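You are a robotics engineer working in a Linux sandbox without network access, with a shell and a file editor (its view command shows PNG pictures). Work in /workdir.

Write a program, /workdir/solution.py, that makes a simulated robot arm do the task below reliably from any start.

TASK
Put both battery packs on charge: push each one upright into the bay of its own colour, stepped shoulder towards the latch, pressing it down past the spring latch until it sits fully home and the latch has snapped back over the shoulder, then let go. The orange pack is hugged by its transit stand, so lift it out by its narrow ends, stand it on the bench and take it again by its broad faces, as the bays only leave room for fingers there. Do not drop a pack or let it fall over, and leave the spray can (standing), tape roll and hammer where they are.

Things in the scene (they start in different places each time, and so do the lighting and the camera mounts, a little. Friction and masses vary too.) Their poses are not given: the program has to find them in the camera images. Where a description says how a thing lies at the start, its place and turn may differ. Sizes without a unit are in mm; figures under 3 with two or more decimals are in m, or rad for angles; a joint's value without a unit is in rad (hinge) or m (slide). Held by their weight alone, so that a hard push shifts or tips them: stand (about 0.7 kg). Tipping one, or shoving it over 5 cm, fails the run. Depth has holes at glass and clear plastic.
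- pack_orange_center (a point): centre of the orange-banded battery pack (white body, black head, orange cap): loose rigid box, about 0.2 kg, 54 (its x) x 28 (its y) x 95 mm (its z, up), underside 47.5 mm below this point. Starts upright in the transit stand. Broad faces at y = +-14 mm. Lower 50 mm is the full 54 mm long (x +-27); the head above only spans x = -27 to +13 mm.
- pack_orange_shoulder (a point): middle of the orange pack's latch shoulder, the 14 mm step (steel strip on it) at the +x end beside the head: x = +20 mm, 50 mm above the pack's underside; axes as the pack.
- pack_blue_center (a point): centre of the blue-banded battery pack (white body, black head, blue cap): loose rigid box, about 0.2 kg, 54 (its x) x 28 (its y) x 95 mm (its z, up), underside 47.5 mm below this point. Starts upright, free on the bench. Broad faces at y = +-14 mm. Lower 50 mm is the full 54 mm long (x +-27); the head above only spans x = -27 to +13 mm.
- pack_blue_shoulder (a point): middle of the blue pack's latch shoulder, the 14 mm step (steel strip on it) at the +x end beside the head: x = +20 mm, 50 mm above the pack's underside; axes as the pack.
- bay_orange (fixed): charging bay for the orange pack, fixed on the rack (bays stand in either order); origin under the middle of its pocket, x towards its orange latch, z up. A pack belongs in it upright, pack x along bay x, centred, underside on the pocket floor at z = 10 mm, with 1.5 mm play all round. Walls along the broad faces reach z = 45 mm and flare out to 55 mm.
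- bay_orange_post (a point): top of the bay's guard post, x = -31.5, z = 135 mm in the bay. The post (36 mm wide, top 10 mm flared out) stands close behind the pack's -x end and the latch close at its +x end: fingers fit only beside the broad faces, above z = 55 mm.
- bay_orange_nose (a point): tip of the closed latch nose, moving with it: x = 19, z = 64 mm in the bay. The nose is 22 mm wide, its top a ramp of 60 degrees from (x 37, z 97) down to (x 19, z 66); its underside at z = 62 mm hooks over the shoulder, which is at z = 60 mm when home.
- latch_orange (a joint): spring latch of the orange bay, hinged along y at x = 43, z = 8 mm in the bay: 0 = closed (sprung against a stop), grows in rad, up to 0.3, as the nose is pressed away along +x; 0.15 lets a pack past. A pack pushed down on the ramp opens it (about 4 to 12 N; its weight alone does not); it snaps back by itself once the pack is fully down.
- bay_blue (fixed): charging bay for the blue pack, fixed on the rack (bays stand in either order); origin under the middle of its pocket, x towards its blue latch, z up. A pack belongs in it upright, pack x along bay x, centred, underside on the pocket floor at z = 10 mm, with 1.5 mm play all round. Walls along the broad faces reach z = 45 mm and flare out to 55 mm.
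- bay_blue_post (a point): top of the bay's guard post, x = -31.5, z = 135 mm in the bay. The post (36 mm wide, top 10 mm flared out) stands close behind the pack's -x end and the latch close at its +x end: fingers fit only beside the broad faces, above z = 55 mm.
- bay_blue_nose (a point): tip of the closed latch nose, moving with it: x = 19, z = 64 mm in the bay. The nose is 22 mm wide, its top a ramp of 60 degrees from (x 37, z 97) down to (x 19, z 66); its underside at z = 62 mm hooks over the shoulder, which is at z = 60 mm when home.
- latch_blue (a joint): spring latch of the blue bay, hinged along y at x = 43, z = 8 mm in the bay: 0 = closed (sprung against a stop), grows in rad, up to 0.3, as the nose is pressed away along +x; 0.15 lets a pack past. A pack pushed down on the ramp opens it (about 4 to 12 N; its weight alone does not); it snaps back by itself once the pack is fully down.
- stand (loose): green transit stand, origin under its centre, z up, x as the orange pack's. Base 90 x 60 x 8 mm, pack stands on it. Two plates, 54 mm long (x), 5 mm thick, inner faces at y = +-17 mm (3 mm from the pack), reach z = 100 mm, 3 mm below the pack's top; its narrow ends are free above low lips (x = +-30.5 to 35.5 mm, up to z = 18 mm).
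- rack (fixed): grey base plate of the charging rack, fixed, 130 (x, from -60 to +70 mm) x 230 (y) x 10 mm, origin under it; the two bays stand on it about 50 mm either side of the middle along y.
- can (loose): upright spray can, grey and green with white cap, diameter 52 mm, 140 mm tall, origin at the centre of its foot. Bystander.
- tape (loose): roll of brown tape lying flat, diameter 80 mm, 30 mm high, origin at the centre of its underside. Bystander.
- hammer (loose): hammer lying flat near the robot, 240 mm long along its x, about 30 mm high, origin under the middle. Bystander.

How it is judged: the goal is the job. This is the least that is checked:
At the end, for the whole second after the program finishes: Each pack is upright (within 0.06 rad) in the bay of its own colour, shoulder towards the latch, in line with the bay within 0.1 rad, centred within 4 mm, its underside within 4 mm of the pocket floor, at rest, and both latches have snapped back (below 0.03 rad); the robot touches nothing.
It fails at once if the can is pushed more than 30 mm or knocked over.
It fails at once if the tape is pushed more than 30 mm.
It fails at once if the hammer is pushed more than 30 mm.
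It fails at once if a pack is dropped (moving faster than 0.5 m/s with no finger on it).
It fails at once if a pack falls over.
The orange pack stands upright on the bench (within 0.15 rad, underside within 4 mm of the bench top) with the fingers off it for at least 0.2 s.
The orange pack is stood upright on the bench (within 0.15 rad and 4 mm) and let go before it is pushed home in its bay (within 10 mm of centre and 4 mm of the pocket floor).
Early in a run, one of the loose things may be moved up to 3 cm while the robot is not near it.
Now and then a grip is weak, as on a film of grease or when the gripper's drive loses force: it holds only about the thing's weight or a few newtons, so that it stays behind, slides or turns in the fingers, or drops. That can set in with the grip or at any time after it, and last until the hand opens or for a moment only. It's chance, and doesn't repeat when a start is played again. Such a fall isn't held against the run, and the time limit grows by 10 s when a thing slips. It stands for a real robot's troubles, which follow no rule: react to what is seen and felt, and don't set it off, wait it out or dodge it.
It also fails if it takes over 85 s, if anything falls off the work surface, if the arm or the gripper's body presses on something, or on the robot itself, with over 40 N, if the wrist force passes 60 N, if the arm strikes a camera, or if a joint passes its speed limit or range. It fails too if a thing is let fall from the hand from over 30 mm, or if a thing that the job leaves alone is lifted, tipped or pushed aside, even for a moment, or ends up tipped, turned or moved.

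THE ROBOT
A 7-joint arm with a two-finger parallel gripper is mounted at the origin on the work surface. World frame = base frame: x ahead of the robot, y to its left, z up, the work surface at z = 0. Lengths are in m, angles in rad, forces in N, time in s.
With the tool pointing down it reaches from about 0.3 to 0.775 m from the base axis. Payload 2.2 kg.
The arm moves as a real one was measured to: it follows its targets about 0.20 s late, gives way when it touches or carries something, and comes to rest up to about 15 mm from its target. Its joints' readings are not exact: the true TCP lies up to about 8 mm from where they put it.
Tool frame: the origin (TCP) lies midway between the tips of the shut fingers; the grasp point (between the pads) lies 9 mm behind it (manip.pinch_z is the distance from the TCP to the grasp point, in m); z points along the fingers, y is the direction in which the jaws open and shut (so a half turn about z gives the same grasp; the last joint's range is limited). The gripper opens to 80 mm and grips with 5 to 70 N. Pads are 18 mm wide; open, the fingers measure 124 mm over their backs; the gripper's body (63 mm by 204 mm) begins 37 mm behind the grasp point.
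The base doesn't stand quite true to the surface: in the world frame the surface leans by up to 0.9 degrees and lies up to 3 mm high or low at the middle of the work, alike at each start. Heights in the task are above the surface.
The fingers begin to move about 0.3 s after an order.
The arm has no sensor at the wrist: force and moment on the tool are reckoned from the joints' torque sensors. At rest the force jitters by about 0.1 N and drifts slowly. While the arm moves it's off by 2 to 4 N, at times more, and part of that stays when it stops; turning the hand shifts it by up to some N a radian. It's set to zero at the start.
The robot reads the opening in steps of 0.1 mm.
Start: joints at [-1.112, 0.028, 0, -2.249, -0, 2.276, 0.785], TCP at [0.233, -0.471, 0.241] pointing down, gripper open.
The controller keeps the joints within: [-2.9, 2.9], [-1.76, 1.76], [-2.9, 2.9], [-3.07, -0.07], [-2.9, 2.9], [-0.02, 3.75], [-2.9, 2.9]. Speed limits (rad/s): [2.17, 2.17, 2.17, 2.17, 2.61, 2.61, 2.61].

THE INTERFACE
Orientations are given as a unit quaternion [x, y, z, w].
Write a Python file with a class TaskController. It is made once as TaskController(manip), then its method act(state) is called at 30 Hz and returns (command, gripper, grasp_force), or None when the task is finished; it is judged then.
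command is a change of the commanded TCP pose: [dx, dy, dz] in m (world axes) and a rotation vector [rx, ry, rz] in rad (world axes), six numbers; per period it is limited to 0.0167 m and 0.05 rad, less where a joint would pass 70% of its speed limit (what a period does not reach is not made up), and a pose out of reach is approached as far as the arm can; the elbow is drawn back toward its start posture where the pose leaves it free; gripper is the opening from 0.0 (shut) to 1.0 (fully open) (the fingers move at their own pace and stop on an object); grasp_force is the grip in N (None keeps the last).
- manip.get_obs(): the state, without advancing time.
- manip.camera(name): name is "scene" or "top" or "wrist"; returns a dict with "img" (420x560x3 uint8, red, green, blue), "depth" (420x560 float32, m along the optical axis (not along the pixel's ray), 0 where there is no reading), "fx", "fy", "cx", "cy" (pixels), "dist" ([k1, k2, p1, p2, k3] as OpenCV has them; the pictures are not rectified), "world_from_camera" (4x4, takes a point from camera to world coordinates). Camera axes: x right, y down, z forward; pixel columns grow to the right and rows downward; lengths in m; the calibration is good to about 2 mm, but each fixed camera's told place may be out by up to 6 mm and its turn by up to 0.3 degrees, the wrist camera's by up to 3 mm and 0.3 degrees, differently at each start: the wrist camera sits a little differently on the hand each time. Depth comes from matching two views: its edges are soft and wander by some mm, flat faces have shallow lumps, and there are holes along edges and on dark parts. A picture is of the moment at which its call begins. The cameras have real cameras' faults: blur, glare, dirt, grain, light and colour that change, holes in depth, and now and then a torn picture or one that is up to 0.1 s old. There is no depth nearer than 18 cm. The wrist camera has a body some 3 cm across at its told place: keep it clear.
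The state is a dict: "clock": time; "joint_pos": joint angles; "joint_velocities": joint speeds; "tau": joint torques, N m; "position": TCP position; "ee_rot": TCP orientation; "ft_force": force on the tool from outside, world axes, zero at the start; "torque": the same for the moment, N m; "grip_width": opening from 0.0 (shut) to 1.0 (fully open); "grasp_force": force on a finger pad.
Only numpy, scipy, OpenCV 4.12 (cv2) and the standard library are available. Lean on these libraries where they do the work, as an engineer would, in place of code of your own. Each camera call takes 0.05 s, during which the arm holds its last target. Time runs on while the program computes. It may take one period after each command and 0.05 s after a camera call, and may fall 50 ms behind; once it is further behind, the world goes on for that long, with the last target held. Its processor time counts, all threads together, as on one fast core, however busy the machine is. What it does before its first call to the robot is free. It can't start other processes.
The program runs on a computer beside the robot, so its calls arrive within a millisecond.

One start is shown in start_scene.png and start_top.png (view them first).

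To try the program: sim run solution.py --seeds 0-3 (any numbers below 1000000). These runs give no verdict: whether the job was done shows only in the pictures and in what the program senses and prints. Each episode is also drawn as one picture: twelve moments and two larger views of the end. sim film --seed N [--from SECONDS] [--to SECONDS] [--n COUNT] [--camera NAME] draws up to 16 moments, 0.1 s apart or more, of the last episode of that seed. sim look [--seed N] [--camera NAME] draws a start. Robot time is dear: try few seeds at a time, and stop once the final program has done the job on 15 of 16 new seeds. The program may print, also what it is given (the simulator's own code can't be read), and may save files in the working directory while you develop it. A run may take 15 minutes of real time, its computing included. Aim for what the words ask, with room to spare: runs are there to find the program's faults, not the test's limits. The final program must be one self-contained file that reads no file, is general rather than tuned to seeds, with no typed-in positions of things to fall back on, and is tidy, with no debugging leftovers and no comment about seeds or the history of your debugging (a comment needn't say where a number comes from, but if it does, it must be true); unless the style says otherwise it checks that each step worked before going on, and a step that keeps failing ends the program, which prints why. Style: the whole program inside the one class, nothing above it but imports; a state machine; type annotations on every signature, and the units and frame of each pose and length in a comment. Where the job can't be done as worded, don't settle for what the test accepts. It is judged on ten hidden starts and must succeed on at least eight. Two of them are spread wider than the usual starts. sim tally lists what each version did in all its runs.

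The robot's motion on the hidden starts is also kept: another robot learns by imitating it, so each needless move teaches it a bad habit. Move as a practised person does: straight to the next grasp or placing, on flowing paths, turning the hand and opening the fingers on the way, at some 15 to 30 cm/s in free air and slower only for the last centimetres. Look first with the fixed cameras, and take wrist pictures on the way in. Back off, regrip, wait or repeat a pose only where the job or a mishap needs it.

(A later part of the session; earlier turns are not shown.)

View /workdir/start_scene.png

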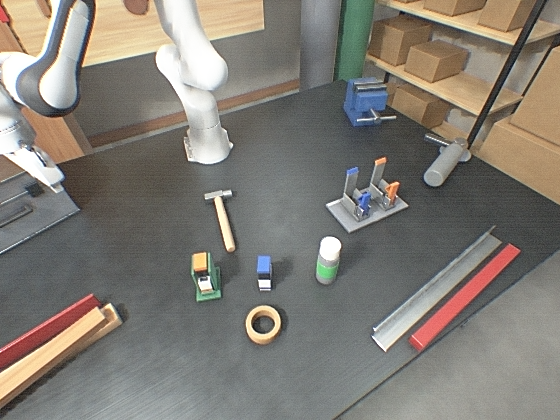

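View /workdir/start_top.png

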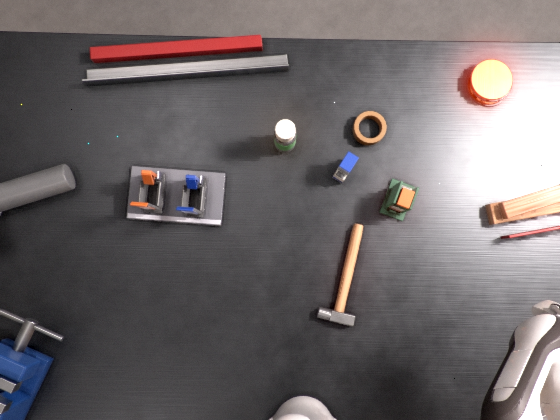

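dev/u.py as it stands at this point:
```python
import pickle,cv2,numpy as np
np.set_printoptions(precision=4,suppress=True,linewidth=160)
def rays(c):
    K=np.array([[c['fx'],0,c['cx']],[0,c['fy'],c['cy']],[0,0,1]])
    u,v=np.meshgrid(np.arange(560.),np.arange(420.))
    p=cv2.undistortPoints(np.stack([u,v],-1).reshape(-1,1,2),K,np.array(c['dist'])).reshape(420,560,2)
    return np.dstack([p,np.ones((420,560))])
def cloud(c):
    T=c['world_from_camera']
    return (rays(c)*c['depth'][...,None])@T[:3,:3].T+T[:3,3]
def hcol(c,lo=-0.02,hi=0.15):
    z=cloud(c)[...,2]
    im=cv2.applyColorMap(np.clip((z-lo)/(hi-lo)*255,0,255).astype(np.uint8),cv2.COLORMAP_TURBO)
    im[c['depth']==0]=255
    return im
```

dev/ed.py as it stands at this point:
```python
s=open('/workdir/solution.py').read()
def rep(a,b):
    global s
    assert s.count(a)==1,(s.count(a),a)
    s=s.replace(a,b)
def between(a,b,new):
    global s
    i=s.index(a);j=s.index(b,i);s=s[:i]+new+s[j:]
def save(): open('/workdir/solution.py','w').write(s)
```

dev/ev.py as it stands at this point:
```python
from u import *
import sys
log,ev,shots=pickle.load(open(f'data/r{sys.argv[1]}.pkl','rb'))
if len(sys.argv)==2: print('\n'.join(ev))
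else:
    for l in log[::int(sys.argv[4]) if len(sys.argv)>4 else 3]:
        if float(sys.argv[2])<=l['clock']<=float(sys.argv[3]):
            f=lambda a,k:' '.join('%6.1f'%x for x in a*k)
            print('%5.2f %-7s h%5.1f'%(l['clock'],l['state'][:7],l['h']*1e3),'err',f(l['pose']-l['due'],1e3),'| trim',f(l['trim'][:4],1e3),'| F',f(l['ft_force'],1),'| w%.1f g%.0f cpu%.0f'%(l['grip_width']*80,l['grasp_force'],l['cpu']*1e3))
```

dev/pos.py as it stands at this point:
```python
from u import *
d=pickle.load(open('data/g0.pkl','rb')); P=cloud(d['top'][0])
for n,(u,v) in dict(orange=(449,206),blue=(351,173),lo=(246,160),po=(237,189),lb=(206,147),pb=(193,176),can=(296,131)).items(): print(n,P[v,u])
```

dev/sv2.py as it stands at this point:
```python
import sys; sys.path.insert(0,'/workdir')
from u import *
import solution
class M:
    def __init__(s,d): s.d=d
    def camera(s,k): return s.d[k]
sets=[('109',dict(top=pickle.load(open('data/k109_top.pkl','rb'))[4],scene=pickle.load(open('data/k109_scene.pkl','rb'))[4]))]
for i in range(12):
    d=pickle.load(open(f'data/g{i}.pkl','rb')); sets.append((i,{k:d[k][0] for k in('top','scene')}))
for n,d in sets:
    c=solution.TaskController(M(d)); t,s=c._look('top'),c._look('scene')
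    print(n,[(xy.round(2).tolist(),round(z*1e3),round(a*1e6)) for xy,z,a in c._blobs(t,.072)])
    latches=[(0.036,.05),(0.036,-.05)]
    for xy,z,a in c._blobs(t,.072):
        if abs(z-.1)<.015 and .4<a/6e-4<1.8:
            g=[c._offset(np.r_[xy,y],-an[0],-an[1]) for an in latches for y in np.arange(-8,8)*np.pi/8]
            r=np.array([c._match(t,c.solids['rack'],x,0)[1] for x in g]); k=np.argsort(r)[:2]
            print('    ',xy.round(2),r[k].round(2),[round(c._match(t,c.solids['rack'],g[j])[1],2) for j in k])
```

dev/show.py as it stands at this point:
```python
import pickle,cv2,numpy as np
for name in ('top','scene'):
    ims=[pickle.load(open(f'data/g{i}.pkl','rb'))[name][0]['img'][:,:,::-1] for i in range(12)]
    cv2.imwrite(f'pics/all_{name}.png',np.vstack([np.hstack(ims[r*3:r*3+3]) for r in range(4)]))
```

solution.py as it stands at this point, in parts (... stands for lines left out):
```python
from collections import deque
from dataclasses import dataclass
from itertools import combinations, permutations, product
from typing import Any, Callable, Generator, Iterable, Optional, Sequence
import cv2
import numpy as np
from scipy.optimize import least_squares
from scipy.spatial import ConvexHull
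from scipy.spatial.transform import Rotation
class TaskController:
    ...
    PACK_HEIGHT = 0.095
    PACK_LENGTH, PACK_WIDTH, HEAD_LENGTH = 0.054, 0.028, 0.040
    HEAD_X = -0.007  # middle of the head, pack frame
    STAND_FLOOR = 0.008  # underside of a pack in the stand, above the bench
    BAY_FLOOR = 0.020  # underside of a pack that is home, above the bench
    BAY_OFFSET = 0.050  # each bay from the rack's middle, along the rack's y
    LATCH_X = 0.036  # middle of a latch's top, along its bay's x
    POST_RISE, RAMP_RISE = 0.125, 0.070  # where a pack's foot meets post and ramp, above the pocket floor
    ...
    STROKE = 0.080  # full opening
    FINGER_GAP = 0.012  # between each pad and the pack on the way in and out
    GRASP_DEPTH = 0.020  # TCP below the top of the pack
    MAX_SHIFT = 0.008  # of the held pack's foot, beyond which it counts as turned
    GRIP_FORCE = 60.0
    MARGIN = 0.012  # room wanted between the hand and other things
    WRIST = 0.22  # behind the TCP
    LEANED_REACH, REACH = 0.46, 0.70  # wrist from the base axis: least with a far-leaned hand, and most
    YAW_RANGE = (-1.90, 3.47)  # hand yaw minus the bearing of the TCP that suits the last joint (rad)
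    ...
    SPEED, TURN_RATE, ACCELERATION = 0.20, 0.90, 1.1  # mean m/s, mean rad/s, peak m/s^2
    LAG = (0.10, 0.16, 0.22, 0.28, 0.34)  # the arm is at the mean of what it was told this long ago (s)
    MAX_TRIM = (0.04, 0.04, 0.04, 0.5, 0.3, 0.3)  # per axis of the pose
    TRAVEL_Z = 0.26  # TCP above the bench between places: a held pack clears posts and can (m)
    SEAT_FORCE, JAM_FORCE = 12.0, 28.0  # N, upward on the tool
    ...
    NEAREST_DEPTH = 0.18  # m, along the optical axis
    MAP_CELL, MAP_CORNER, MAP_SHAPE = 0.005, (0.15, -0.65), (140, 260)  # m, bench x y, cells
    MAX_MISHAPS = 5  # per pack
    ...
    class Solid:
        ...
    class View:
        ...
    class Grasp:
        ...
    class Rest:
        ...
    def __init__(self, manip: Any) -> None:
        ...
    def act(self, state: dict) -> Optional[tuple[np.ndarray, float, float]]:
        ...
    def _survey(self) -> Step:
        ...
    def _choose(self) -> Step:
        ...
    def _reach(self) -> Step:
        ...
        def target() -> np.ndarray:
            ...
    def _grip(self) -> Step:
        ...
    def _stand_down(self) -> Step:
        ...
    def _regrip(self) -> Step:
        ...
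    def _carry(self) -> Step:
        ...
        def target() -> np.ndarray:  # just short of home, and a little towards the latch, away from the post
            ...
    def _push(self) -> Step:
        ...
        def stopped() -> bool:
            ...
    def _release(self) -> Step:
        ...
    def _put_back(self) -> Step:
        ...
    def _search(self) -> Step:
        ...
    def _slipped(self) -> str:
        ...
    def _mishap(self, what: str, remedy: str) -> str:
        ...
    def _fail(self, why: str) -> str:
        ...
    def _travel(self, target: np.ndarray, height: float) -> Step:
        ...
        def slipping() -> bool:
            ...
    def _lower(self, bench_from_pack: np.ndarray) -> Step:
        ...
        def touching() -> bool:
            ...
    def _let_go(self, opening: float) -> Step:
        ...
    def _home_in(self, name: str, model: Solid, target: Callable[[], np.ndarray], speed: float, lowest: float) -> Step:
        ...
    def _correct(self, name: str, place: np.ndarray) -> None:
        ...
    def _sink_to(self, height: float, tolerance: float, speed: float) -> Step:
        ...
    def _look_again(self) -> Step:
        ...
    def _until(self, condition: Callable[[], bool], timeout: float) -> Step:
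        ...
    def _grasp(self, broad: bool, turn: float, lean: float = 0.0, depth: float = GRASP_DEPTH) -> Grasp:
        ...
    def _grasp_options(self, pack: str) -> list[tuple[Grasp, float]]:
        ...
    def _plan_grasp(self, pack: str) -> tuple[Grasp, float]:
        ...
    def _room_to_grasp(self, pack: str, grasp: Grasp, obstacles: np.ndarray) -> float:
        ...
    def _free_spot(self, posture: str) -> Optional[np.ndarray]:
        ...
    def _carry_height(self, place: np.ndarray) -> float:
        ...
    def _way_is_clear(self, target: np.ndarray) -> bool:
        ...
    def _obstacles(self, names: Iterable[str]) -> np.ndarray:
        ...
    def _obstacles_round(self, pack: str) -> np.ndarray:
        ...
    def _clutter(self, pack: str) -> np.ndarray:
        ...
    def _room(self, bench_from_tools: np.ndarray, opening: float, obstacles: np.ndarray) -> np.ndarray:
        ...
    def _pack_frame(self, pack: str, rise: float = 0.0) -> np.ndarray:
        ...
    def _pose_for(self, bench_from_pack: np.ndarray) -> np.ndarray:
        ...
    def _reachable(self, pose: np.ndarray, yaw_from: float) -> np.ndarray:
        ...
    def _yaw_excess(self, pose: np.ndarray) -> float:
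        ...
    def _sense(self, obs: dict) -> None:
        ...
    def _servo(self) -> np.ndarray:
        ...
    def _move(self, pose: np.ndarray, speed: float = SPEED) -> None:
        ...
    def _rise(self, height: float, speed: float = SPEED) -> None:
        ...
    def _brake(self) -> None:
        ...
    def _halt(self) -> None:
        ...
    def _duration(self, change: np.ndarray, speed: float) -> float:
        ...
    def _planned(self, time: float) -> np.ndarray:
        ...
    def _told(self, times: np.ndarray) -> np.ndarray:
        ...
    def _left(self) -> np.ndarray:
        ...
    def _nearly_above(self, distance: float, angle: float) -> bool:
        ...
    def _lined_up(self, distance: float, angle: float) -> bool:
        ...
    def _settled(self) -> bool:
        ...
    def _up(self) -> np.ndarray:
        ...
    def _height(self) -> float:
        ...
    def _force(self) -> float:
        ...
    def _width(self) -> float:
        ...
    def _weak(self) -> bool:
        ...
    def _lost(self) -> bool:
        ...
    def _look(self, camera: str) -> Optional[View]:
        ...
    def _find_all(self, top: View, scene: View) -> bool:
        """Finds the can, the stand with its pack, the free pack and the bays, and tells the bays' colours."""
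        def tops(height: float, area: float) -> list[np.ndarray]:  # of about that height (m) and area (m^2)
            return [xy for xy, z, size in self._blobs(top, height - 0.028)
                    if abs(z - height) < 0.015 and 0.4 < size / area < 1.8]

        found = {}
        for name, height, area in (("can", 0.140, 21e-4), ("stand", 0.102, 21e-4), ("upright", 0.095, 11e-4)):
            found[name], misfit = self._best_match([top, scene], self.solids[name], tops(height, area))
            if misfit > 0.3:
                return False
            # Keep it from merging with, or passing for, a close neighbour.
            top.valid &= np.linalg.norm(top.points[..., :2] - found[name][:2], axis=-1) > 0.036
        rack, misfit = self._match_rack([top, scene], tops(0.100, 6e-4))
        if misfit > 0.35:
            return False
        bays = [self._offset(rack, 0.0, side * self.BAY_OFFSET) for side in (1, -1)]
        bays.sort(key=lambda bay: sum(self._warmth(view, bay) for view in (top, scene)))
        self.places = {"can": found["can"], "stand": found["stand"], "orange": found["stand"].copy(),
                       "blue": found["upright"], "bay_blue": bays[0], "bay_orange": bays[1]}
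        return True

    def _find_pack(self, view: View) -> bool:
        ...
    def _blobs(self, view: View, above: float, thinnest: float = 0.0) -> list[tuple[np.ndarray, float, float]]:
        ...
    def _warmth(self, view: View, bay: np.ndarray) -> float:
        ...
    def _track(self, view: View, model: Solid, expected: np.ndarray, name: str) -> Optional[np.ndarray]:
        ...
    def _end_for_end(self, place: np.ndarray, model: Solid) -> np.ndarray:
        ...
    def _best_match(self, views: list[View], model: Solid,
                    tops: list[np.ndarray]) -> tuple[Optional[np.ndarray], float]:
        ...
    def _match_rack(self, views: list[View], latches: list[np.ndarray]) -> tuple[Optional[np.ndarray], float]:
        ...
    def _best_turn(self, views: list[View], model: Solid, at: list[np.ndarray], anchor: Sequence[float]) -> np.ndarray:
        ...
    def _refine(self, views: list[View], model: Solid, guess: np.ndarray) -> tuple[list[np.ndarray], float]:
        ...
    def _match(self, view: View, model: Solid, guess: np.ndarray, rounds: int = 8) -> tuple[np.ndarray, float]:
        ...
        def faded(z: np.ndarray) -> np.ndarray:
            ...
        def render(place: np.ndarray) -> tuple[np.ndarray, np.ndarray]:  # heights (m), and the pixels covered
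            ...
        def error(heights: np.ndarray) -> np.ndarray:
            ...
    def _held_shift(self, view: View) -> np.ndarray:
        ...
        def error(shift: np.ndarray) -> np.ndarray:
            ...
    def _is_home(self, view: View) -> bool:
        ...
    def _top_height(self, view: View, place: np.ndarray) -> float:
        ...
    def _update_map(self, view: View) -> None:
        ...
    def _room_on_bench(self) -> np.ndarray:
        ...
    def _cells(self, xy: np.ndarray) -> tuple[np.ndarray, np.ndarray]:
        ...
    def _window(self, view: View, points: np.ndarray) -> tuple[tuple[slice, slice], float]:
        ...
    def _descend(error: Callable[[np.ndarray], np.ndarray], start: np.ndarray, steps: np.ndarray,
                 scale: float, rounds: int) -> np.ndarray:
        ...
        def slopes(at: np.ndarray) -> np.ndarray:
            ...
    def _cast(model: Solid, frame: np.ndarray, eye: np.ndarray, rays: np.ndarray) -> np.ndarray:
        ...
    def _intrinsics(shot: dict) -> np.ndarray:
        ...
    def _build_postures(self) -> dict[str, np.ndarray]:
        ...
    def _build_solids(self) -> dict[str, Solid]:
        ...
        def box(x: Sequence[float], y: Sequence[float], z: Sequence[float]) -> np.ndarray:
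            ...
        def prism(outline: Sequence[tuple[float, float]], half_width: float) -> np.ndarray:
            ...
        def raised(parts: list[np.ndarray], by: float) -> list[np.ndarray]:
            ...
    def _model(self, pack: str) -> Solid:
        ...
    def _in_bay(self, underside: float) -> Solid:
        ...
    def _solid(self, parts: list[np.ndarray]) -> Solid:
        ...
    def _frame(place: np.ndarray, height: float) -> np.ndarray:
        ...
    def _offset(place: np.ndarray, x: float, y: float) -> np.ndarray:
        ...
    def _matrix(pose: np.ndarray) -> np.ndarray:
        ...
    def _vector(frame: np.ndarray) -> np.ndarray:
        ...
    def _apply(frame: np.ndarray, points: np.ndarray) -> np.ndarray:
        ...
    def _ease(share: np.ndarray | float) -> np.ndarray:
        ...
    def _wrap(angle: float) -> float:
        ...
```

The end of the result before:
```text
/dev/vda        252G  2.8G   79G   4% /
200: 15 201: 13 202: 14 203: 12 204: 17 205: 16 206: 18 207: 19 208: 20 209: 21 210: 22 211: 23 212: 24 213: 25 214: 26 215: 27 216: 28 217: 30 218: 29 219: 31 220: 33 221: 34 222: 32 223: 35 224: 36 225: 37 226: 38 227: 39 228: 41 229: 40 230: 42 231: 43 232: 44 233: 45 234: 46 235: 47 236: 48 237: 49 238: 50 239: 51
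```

```bash
cd /workdir && export OMP_NUM_THREADS=1 OPENBLAS_NUM_THREADS=1; python3 - <<'EOF'
import pickle
d=pickle.load(open('data/g0.pkl','rb'))
pickle.dump(dict(top=[pickle.load(open('data/k109_top.pkl','rb'))[4]],scene=[pickle.load(open('data/k109_scene.pkl','rb'))[4]],st=d['st']),open('data/g52.pkl','wb'))
EOF
cat > dev/off2.py <<'EOF'
import sys; sys.path.insert(0,'/workdir')
from u import *
import time,solution
from multiprocessing import Pool
class M:
    def __init__(s,d): s.d=d
    def camera(s,k): return s.d[k][0]
def one(i):
    d=pickle.load(open(f'data/g{i}.pkl','rb'));c=solution.TaskController(M(d))
    rf=c._refine; mis=[]
    def f(v,m,g):
        r=rf(v,m,g);mis.append((next(k for k in c.solids if c.solids[k] is m),round(r[1],2)));return r
    c._refine=f
    t=time.process_time();c.act(d['st']);t=time.process_time()-t
    out='%2d %.2f %s '%(i,t,c.state)+' '.join(k[:2]+str(sorted(set(x for n,x in mis if n==k))[:3]) for k in('can','stand','upright','rack'))
    im=cv2.resize(d['top'][0]['img'][...,::-1],None,fx=1,fy=1).copy()
    if c.places:
        for p in('orange','blue'):
            g,r=c._plan_grasp(p);out+=' %s %s %.3f'%(p[0],'B' if g.fits_bay else 'N',r)
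        out+=' spot %s'%np.round(c._free_spot("upright")[:2],2)
        sh=d['top'][0];T=np.linalg.inv(sh['world_from_camera'])
        for k,pl in c.places.items():
            P=np.array([[*pl[:2],.1],[*c._offset(pl,.06,0)[:2],.1]]);q=c._apply(T,P)
            u=cv2.projectPoints(q,np.zeros(3),np.zeros(3),c._intrinsics(sh),np.array(sh['dist']))[0].reshape(2,2).astype(int)
            col=(255,200,0) if 'blue' in k else (0,0,255) if 'orange' in k else (0,255,0)
            if k=='can': cv2.circle(im,tuple(map(int,u[0])),3,col,-1)
            elif k!='stand': cv2.line(im,tuple(map(int,u[0])),tuple(map(int,u[1])),col,1)
    im=im[70:290,130:500].copy(); cv2.putText(im,str(i),(3,15),0,.5,(255,255,255))
    return out,im
R=Pool(6).map(one,range(int(sys.argv[1]),int(sys.argv[2])))
print('\n'.join(r[0] for r in R))
ims=[r[1] for r in R]
for j in range(0,len(ims),20):
    b=ims[j:j+20]; b+=[0*b[0]]*(-len(b)%4)
    cv2.imwrite(f'pics/o{j//20}.png',np.vstack([np.hstack(b[k:k+4]) for k in range(0,len(b),4)]))
EOF
python3 dev/off2.py 0 53
```

```text
 0 1.46 choose ca[0.06, 0.26] st[0.08, 0.16, 0.37] up[0.09, 0.16, 0.33] ra[0.24, 0.62] o N 0.131 b B 0.039 spot [ 0.38 -0.23]
 1 1.36 choose ca[0.1, 0.29] st[0.06, 0.19, 0.33] up[0.12, 0.18, 0.37] ra[0.17, 0.62] o N 0.167 b N 0.027 spot [ 0.31 -0.3 ]
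 2 1.40 choose ca[0.08] st[0.07, 0.18, 0.34] up[0.08, 0.14, 0.34] ra[0.19, 0.65] o N 0.125 b B 0.042 spot [ 0.36 -0.2 ]
 3 1.53 choose ca[0.07, 0.26] st[0.07, 0.15, 0.34] up[0.07, 0.14, 0.3] ra[0.15, 0.59] o N 0.152 b B 0.073 spot [ 0.3  -0.29]
 4 1.47 choose ca[0.08, 0.3] st[0.07, 0.15, 0.34] up[0.06, 0.07, 0.13] ra[0.13, 0.61] o N 0.091 b B 0.056 spot [ 0.33 -0.24]
 5 1.47 choose ca[0.07, 0.26] st[0.06, 0.17, 0.35] up[0.08, 0.15, 0.36] ra[0.16, 0.6] o N 0.110 b B 0.039 spot [0.43 0.07]
 6 1.62 choose ca[0.08, 0.27, 0.31] st[0.08, 0.19, 0.2] up[0.11, 0.16, 0.35] ra[0.16, 0.61] o N 0.229 b B 0.092 spot [ 0.34 -0.2 ]
 7 1.34 choose ca[0.09, 0.26] st[0.06, 0.14, 0.33] up[0.08, 0.16, 0.34] ra[0.16, 0.63] o N 0.189 b B 0.021 spot [ 0.3  -0.34]
 8 1.32 choose ca[0.07, 0.27] st[0.08, 0.2, 0.35] up[0.08, 0.16, 0.34] ra[0.14, 0.62] o N 0.116 b B 0.026 spot [ 0.39 -0.05]
 9 1.40 choose ca[0.08] st[0.08, 0.16, 0.36] up[0.07, 0.08, 0.16] ra[0.21, 0.59] o N 0.180 b B 0.040 spot [ 0.39 -0.01]
10 1.51 choose ca[0.07, 0.26] st[0.06, 0.17, 0.36] up[0.07, 0.16, 0.34] ra[0.21, 0.62] o N 0.062 b B 0.045 spot [ 0.32 -0.3 ]
11 1.16 choose ca[0.08, 0.09] st[0.08, 0.2, 0.34] up[0.08, 0.15, 0.34] ra[0.17, 0.62] o N 0.200 b B 0.055 spot [ 0.3  -0.34]
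12 1.41 choose ca[0.09, 0.1] st[0.08, 0.17, 0.34] up[0.13, 0.17, 0.32] ra[0.17, 0.57] o N 0.157 b B 0.053 spot [ 0.32 -0.21]
13 1.29 choose ca[0.09, 0.27] st[0.09, 0.1, 0.18] up[0.24, 0.25, 0.26] ra[0.13, 0.57] o N 0.258 b B 0.013 spot [0.39 0.06]
14 1.35 choose ca[0.09, 0.25] st[0.05, 0.16, 0.38] up[0.1, 0.17, 0.35] ra[0.17, 0.59] o N 0.121 b B 0.084 spot [ 0.3  -0.23]
15 1.46 choose ca[0.12, 0.43] st[0.06, 0.14, 0.33] up[0.09, 0.16, 0.31] ra[0.15, 0.58] o N 0.172 b B 0.071 spot [0.38 0.06]
16 1.27 choose ca[0.07, 0.08] st[0.08, 0.15, 0.35] up[0.09, 0.1, 0.16] ra[0.18, 0.59] o N 0.161 b B 0.049 spot [ 0.3  -0.26]
17 1.46 choose ca[0.09, 0.24] st[0.07, 0.16, 0.3] up[0.08, 0.16, 0.2] ra[0.18, 0.6] o N 0.159 b B 0.051 spot [0.43 0.02]
18 1.19 choose ca[0.09, 0.47] st[0.05, 0.13, 0.38] up[0.12, 0.18, 0.34] ra[0.28, 0.62] o N 0.225 b B 0.034 spot [ 0.3  -0.35]
19 1.43 choose ca[0.07, 0.26] st[0.08, 0.19] up[0.08, 0.09, 0.16] ra[0.18, 0.63] o N 0.198 b B 0.087 spot [ 0.3  -0.26]
20 1.45 choose ca[0.07, 0.26] st[0.07, 0.15, 0.39] up[0.19, 0.2, 0.23] ra[0.21, 0.6] o N 0.156 b N 0.021 spot [0.42 0.03]
21 1.53 choose ca[0.07, 0.45] st[0.07, 0.13, 0.16] up[0.07, 0.15, 0.33] ra[0.15, 0.59] o N 0.087 b B 0.123 spot [ 0.3  -0.28]
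22 1.58 choose ca[0.08, 0.26, 0.34] st[0.1, 0.15] up[0.1, 0.17, 0.32] ra[0.2, 0.61] o N 0.135 b B 0.116 spot [ 0.39 -0.08]
23 1.49 choose ca[0.08, 0.32] st[0.06, 0.15, 0.3] up[0.11, 0.16, 0.33] ra[0.23, 0.61] o N 0.109 b B 0.074 spot [ 0.4  -0.09]
24 1.49 choose ca[0.06, 0.34] st[0.07, 0.2, 0.36] up[0.09, 0.14, 0.32] ra[0.18, 0.64] o N 0.188 b B 0.092 spot [ 0.3  -0.36]
25 1.50 choose ca[0.07, 0.24] st[0.08, 0.19, 0.21] up[0.08, 0.17, 0.35] ra[0.19, 0.6] o N 0.189 b B 0.054 spot [ 0.3 -0.3]
26 1.52 choose ca[0.06, 0.31] st[0.06, 0.17, 0.35] up[0.07, 0.14, 0.34] ra[0.18, 0.6] o N 0.197 b N 0.016 spot [0.42 0.  ]
27 1.41 choose ca[0.09, 0.26] st[0.07, 0.15, 0.37] up[0.07, 0.08, 0.14] ra[0.22, 0.66] o N 0.160 b B 0.024 spot [ 0.3  -0.32]
28 1.60 choose ca[0.06, 0.07, 0.31] st[0.07, 0.17, 0.33] up[0.08, 0.15, 0.35] ra[0.13, 0.57] o N 0.123 b B 0.051 spot [ 0.3  -0.24]
29 1.53 choose ca[0.07, 0.32] st[0.07, 0.17, 0.34] up[0.08, 0.15, 0.32] ra[0.16, 0.63] o N 0.215 b B 0.059 spot [ 0.34 -0.28]
30 1.49 choose ca[0.07, 0.34] st[0.09, 0.17, 0.34] up[0.08, 0.15, 0.33] ra[0.2, 0.6] o N 0.156 b B 0.138 spot [ 0.31 -0.3 ]
31 1.37 choose ca[0.08, 0.41] st[0.07, 0.18, 0.34] up[0.09, 0.16, 0.33] ra[0.17, 0.64] o N 0.103 b B 0.063 spot [ 0.36 -0.22]
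32 1.49 choose ca[0.08, 0.32] st[0.06, 0.16, 0.33] up[0.09, 0.14, 0.35] ra[0.17, 0.62] o N 0.233 b B 0.062 spot [0.41 0.01]
33 1.26 choose ca[0.1, 0.11] st[0.06, 0.16, 0.35] up[0.09, 0.19, 0.32] ra[0.2, 0.62] o N 0.046 b B 0.055 spot [0.4  0.02]
34 1.43 choose ca[0.08, 0.26] st[0.07, 0.19, 0.36] up[0.07, 0.08, 0.16] ra[0.16, 0.63] o N 0.055 b B 0.057 spot [ 0.44 -0.03]
35 1.55 choose ca[0.1, 0.3] st[0.05, 0.17] up[0.11, 0.15, 0.31] ra[0.21, 0.62] o N 0.099 b B 0.059 spot [0.38 0.09]
36 1.33 choose ca[0.08, 0.25] st[0.05, 0.13, 0.38] up[0.21, 0.24, 0.36] ra[0.15, 0.6] o N 0.164 b B 0.025 spot [ 0.43 -0.07]
37 1.25 choose ca[0.08, 0.25] st[0.06, 0.15, 0.38] up[0.1, 0.19, 0.34] ra[0.14, 0.6] o N 0.136 b B 0.084 spot [ 0.34 -0.2 ]
38 1.45 choose ca[0.06, 0.07, 0.33] st[0.06, 0.15, 0.37] up[0.11, 0.16, 0.35] ra[0.16, 0.66] o N 0.174 b N 0.012 spot [0.48 0.06]
39 1.42 choose ca[0.07, 0.26] st[0.07, 0.17, 0.18] up[0.11, 0.17, 0.33] ra[0.18, 0.59] o N 0.140 b B 0.061 spot [0.44 0.03]
40 1.32 choose ca[0.04, 0.44] st[0.05, 0.06, 0.15] up[0.09, 0.19, 0.33] ra[0.15, 0.6] o N 0.140 b B 0.071 spot [0.43 0.08]
41 1.24 choose ca[0.09, 0.3] st[0.07, 0.14] up[0.09, 0.18, 0.33] ra[0.22, 0.64] o N 0.199 b B 0.054 spot [ 0.33 -0.27]
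42 1.44 choose ca[0.05, 0.26] st[0.09, 0.18, 0.36] up[0.08, 0.17, 0.33] ra[0.16, 0.61] o N 0.107 b B 0.022 spot [ 0.3  -0.24]
43 1.79 choose ca[0.12, 0.35] st[0.06, 0.14, 0.31] up[0.07, 0.08, 0.15] ra[0.17, 0.58] o N 0.061 b B 0.081 spot [ 0.34 -0.18]
44 1.54 choose ca[0.09] st[0.07, 0.14, 0.17] up[0.07, 0.08, 0.15] ra[0.16, 0.59] o N 0.150 b B 0.032 spot [ 0.3  -0.26]
45 1.47 choose ca[0.09, 0.26] st[0.1, 0.18, 0.2] up[0.08, 0.16, 0.37] ra[0.16, 0.64] o N 0.148 b B 0.065 spot [ 0.33 -0.23]
46 1.49 choose ca[0.11, 0.29] st[0.08, 0.17, 0.33] up[0.08, 0.13, 0.35] ra[0.15, 0.59] o N 0.171 b B 0.030 spot [ 0.32 -0.24]
47 1.44 choose ca[0.11, 0.35] st[0.05, 0.14, 0.37] up[0.09, 0.19, 0.33] ra[0.17, 0.6] o N 0.073 b B 0.051 spot [ 0.4  -0.12]
48 1.39 choose ca[0.08, 0.26] st[0.08, 0.16] up[0.12, 0.18, 0.32] ra[0.14, 0.62] o N 0.186 b B 0.114 spot [ 0.3  -0.26]
49 1.55 choose ca[0.1, 0.28] st[0.05, 0.16, 0.37] up[0.08, 0.16, 0.38] ra[0.18, 0.62] o N 0.242 b N 0.012 spot [ 0.33 -0.26]
50 1.35 choose ca[0.08, 0.26, 0.3] st[0.06, 0.14, 0.36] up[0.08, 0.16, 0.32] ra[0.25, 0.6] o N 0.275 b B 0.080 spot [ 0.3  -0.24]
51 1.42 choose ca[0.06, 0.28] st[0.08, 0.13, 0.4] up[0.08, 0.18, 0.34] ra[0.25, 0.61] o N 0.216 b B 0.163 spot [ 0.32 -0.3 ]
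52 1.63 choose ca[0.07, 0.25] st[0.05, 0.06, 0.16] up[0.09, 0.17, 0.34] ra[0.25, 0.63] o N 0.145 b B 0.040 spot [ 0.44 -0.03]
```

```bash
cd /workdir && export OMP_NUM_THREADS=1 OPENBLAS_NUM_THREADS=1; cat > dev/sv3.py <<'EOF'
import sys; sys.path.insert(0,'/workdir')
from u import *
import solution
from multiprocessing import Pool
class M:
    def __init__(s,d): s.d=d
    def camera(s,k): return s.d[k][0]
def one(i):
    d=pickle.load(open(f'data/g{i}.pkl','rb'));c=solution.TaskController(M(d))
    t,s=c._look('top'),c._look('scene')
    L=[xy for xy,z,a in c._blobs(t,.072) if abs(z-.1)<.015 and .4<a/6e-4<1.8]
    p,m=c._match_rack([t,s],L); out='%d %.2f |'%(i,m)
    for xy in L:
        q,k=c._match_rack([t,s],[xy]); out+=' %s:%.2f(d%.0f)'%(np.round(xy.astype(float),2),k,np.linalg.norm(q[:2]-p[:2])*1e3)
    return out
print('\n'.join(Pool(6).map(one,[52,18,50,51,0,4,9,23,27,35])))
EOF
python3 dev/sv3.py
```

View /workdir/pics/o1.png

View /workdir/pics/o2.png

```text
52 0.25 | [0.62 0.25]:0.25(d0) [0.61 0.15]:0.25(d1) [0.06 0.63]:0.82(d680)
18 0.28 | [0.64 0.21]:0.30(d1) [0.62 0.12]:0.28(d0) [ 0.54 -0.04]:0.57(d201)
50 0.25 | [ 0.5 -0. ]:0.58(d250) [0.47 0.23]:0.22(d1) [0.48 0.13]:0.25(d3)
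51 0.25 | [0.6  0.22]:0.25(d1) [0.6  0.12]:0.24(d1) [ 0.41 -0.18]:0.58(d326)
0 0.24 | [0.64 0.21]:0.22(d0) [0.61 0.11]:0.24(d1) [ 0.58 -0.12]:0.58(d285)
4 0.13 | [0.56 0.25]:0.13(d2) [0.54 0.16]:0.12(d2) [0.5  0.27]:0.35(d4) [ 0.5  -0.12]:0.57(d278)
9 0.21 | [ 0.55 -0.11]:0.58(d379) [0.51 0.26]:0.21(d0) [0.49 0.16]:0.20(d0)
23 0.23 | [0.59 0.25]:0.25(d1) [0.59 0.15]:0.25(d0)
27 0.22 | [0.64 0.2 ]:0.21(d0) [0.62 0.29]:0.22(d0) [0.51 0.05]:0.57(d258)
35 0.21 | [ 0.53 -0.01]:0.56(d317) [0.5  0.26]:0.23(d0) [0.49 0.38]:0.18(d1)
```

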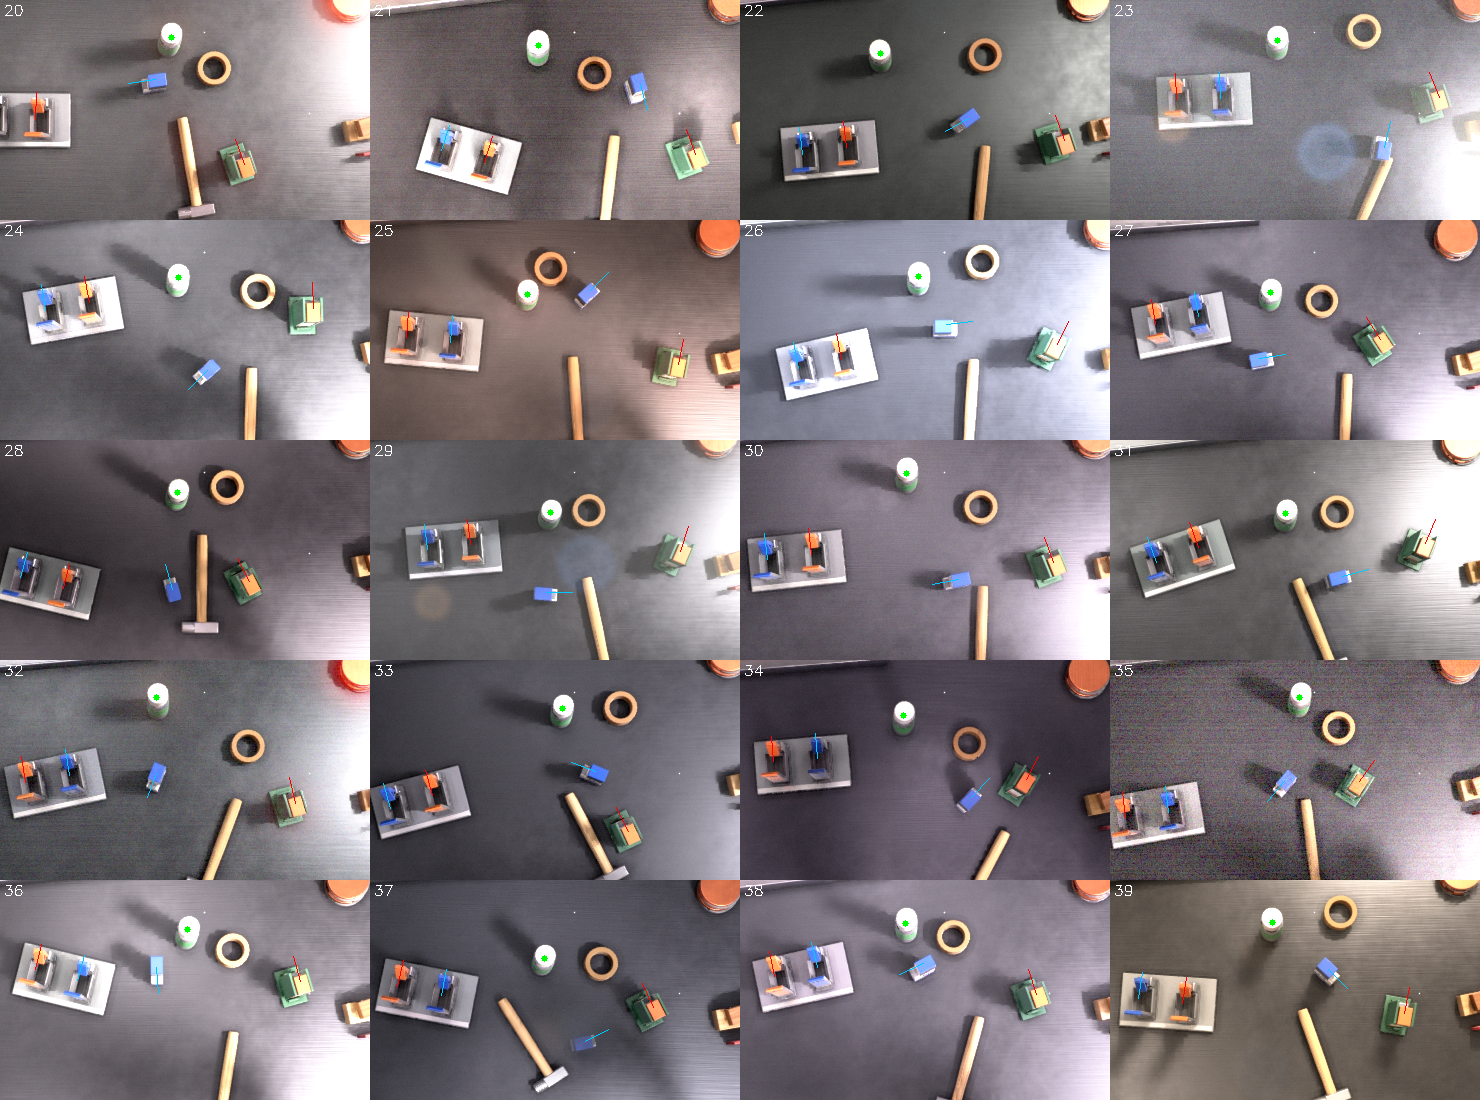

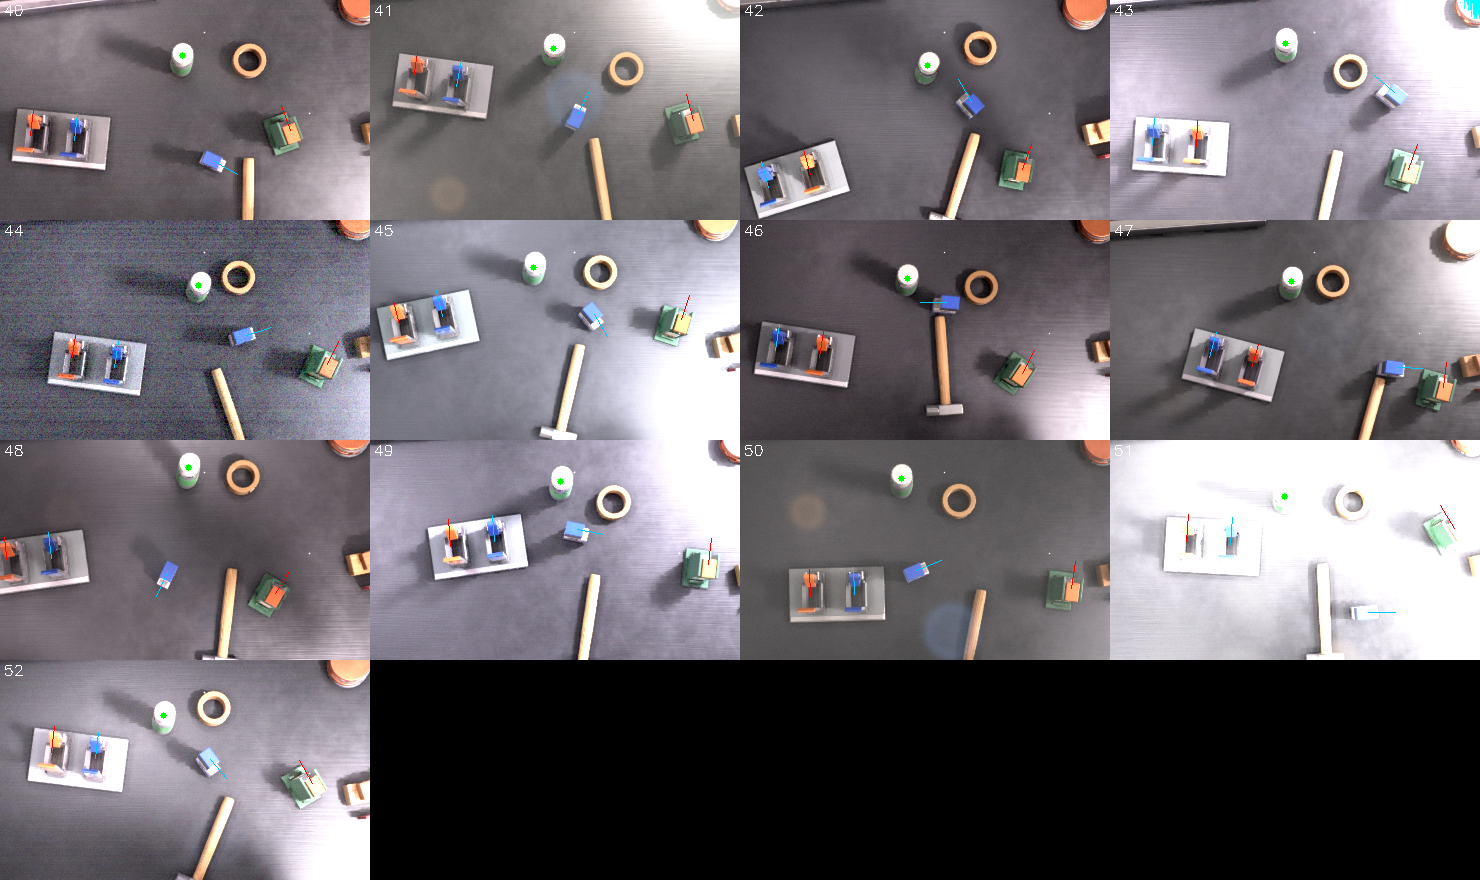

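```bash
cd /workdir && cat > dev/e96.py <<'EOF'
from ed import *
rep('''            if misfit > 0.3:
''','''            if misfit > 0.35:
''')
rep('''        if misfit > 0.35:
            return False
        bays''','''        if misfit > 0.42:
            return False
        bays''')
save()
EOF
python3 dev/e96.py; python3 dev/ev.py 42 3.8 10.4 3 | awk '{print $1,$2,$3,$4,$(NF-4),$(NF-2),$(NF-1)}' | paste - - 
```

```text
3.83 grip h 81.1 0.5 w50.0 g0	3.92 grip h 81.0 0.4 w40.2 g0
4.03 stand_d h 81.0 1.3 w39.4 g60	4.12 stand_d h 81.0 0.5 w39.4 g60
4.22 put_bac h 81.3 -1.3 w39.7 g20	4.33 put_bac h 83.3 -2.4 w39.7 g20
4.42 put_bac h 86.6 -2.4 w39.7 g20	4.53 put_bac h 89.3 -2.1 w39.7 g20
4.62 put_bac h 90.9 -2.2 w39.7 g20	4.72 put_bac h 91.3 -2.0 w39.7 g20
4.83 put_bac h 91.2 -2.1 w39.7 g20	4.92 put_bac h 90.6 -1.3 w39.7 g20
5.03 put_bac h 89.2 -1.0 w39.7 g20	5.12 put_bac h 86.8 -0.8 w39.7 g20
5.22 put_bac h 83.7 -1.0 w39.7 g20	5.33 put_bac h 80.9 1.0 w39.7 g20
5.42 put_bac h 80.5 -0.6 w39.7 g20	5.53 put_bac h 80.5 -0.6 w39.7 g20
5.62 put_bac h 80.5 -0.0 w39.7 g20	5.72 put_bac h 80.4 0.2 w39.7 g20
5.83 put_bac h 80.4 0.2 w39.7 g20	5.92 put_bac h 80.5 0.1 w43.0 g0
6.03 put_bac h 80.5 0.1 w52.0 g0	6.12 put_bac h 80.5 0.2 w61.2 g0
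6.22 put_bac h 80.6 -0.0 w63.6 g0	6.38 grip h 82.0 -0.4 w64.0 g0
6.47 grip h 83.2 -1.1 w64.0 g0	6.58 grip h 83.8 -1.3 w63.6 g0
6.67 grip h 83.8 -1.5 w56.3 g0	6.78 grip h 83.8 -1.4 w46.8 g0
6.88 stand_d h 83.7 -0.7 w39.4 g60	6.97 stand_d h 83.7 -1.6 w39.4 g60
7.08 put_bac h 83.8 -2.3 w39.7 g14	7.17 put_bac h 84.6 -2.7 w39.7 g8
7.28 put_bac h 87.5 -2.5 w39.7 g8	7.38 put_bac h 90.4 -1.9 w39.7 g8
7.47 put_bac h 92.0 -1.8 w39.7 g8	7.58 put_bac h 92.3 -1.4 w39.7 g8
7.67 put_bac h 92.3 -1.5 w39.7 g8	7.78 put_bac h 92.3 -1.9 w39.7 g8
7.88 put_bac h 92.2 -0.5 w39.7 g8	7.97 put_bac h 91.5 0.3 w39.7 g8
8.07 put_bac h 89.2 1.0 w39.7 g8	8.18 put_bac h 86.1 1.7 w39.7 g8
8.28 put_bac h 83.5 1.7 w39.7 g8	8.38 put_bac h 82.3 1.0 w39.7 g8
8.47 put_bac h 82.4 1.1 w39.7 g8	8.57 put_bac h 82.3 1.2 w39.7 g8
8.68 put_bac h 82.4 1.2 w45.8 g0	8.78 put_bac h 82.5 1.1 w55.3 g0
8.88 put_bac h 82.6 0.9 w62.6 g0	8.97 grip h 82.7 0.9 w63.9 g0
9.12 grip h 82.8 0.8 w64.0 g0	9.22 grip h 82.8 1.0 w64.0 g0
9.32 grip h 82.8 1.0 w61.8 g0	9.43 grip h 82.8 0.9 w53.2 g0
9.53 grip h 82.9 0.9 w43.4 g0	9.62 stand_d h 82.9 0.9 w39.4 g60
9.72 stand_d h 82.9 0.8 w39.4 g60	9.82 stand_d h 83.0 -0.5 w39.4 g60
9.93 stand_d h 84.6 -2.0 w39.4 g60	10.03 stand_d h 90.2 -2.6 w39.4 g60
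10.12 stand_d h100.0 err -2.3 w39.4 g60	10.22 stand_d h113.2 err -2.6 w39.4 g60
10.32 stand_d h128.4 err -3.0 w39.4 g60
```

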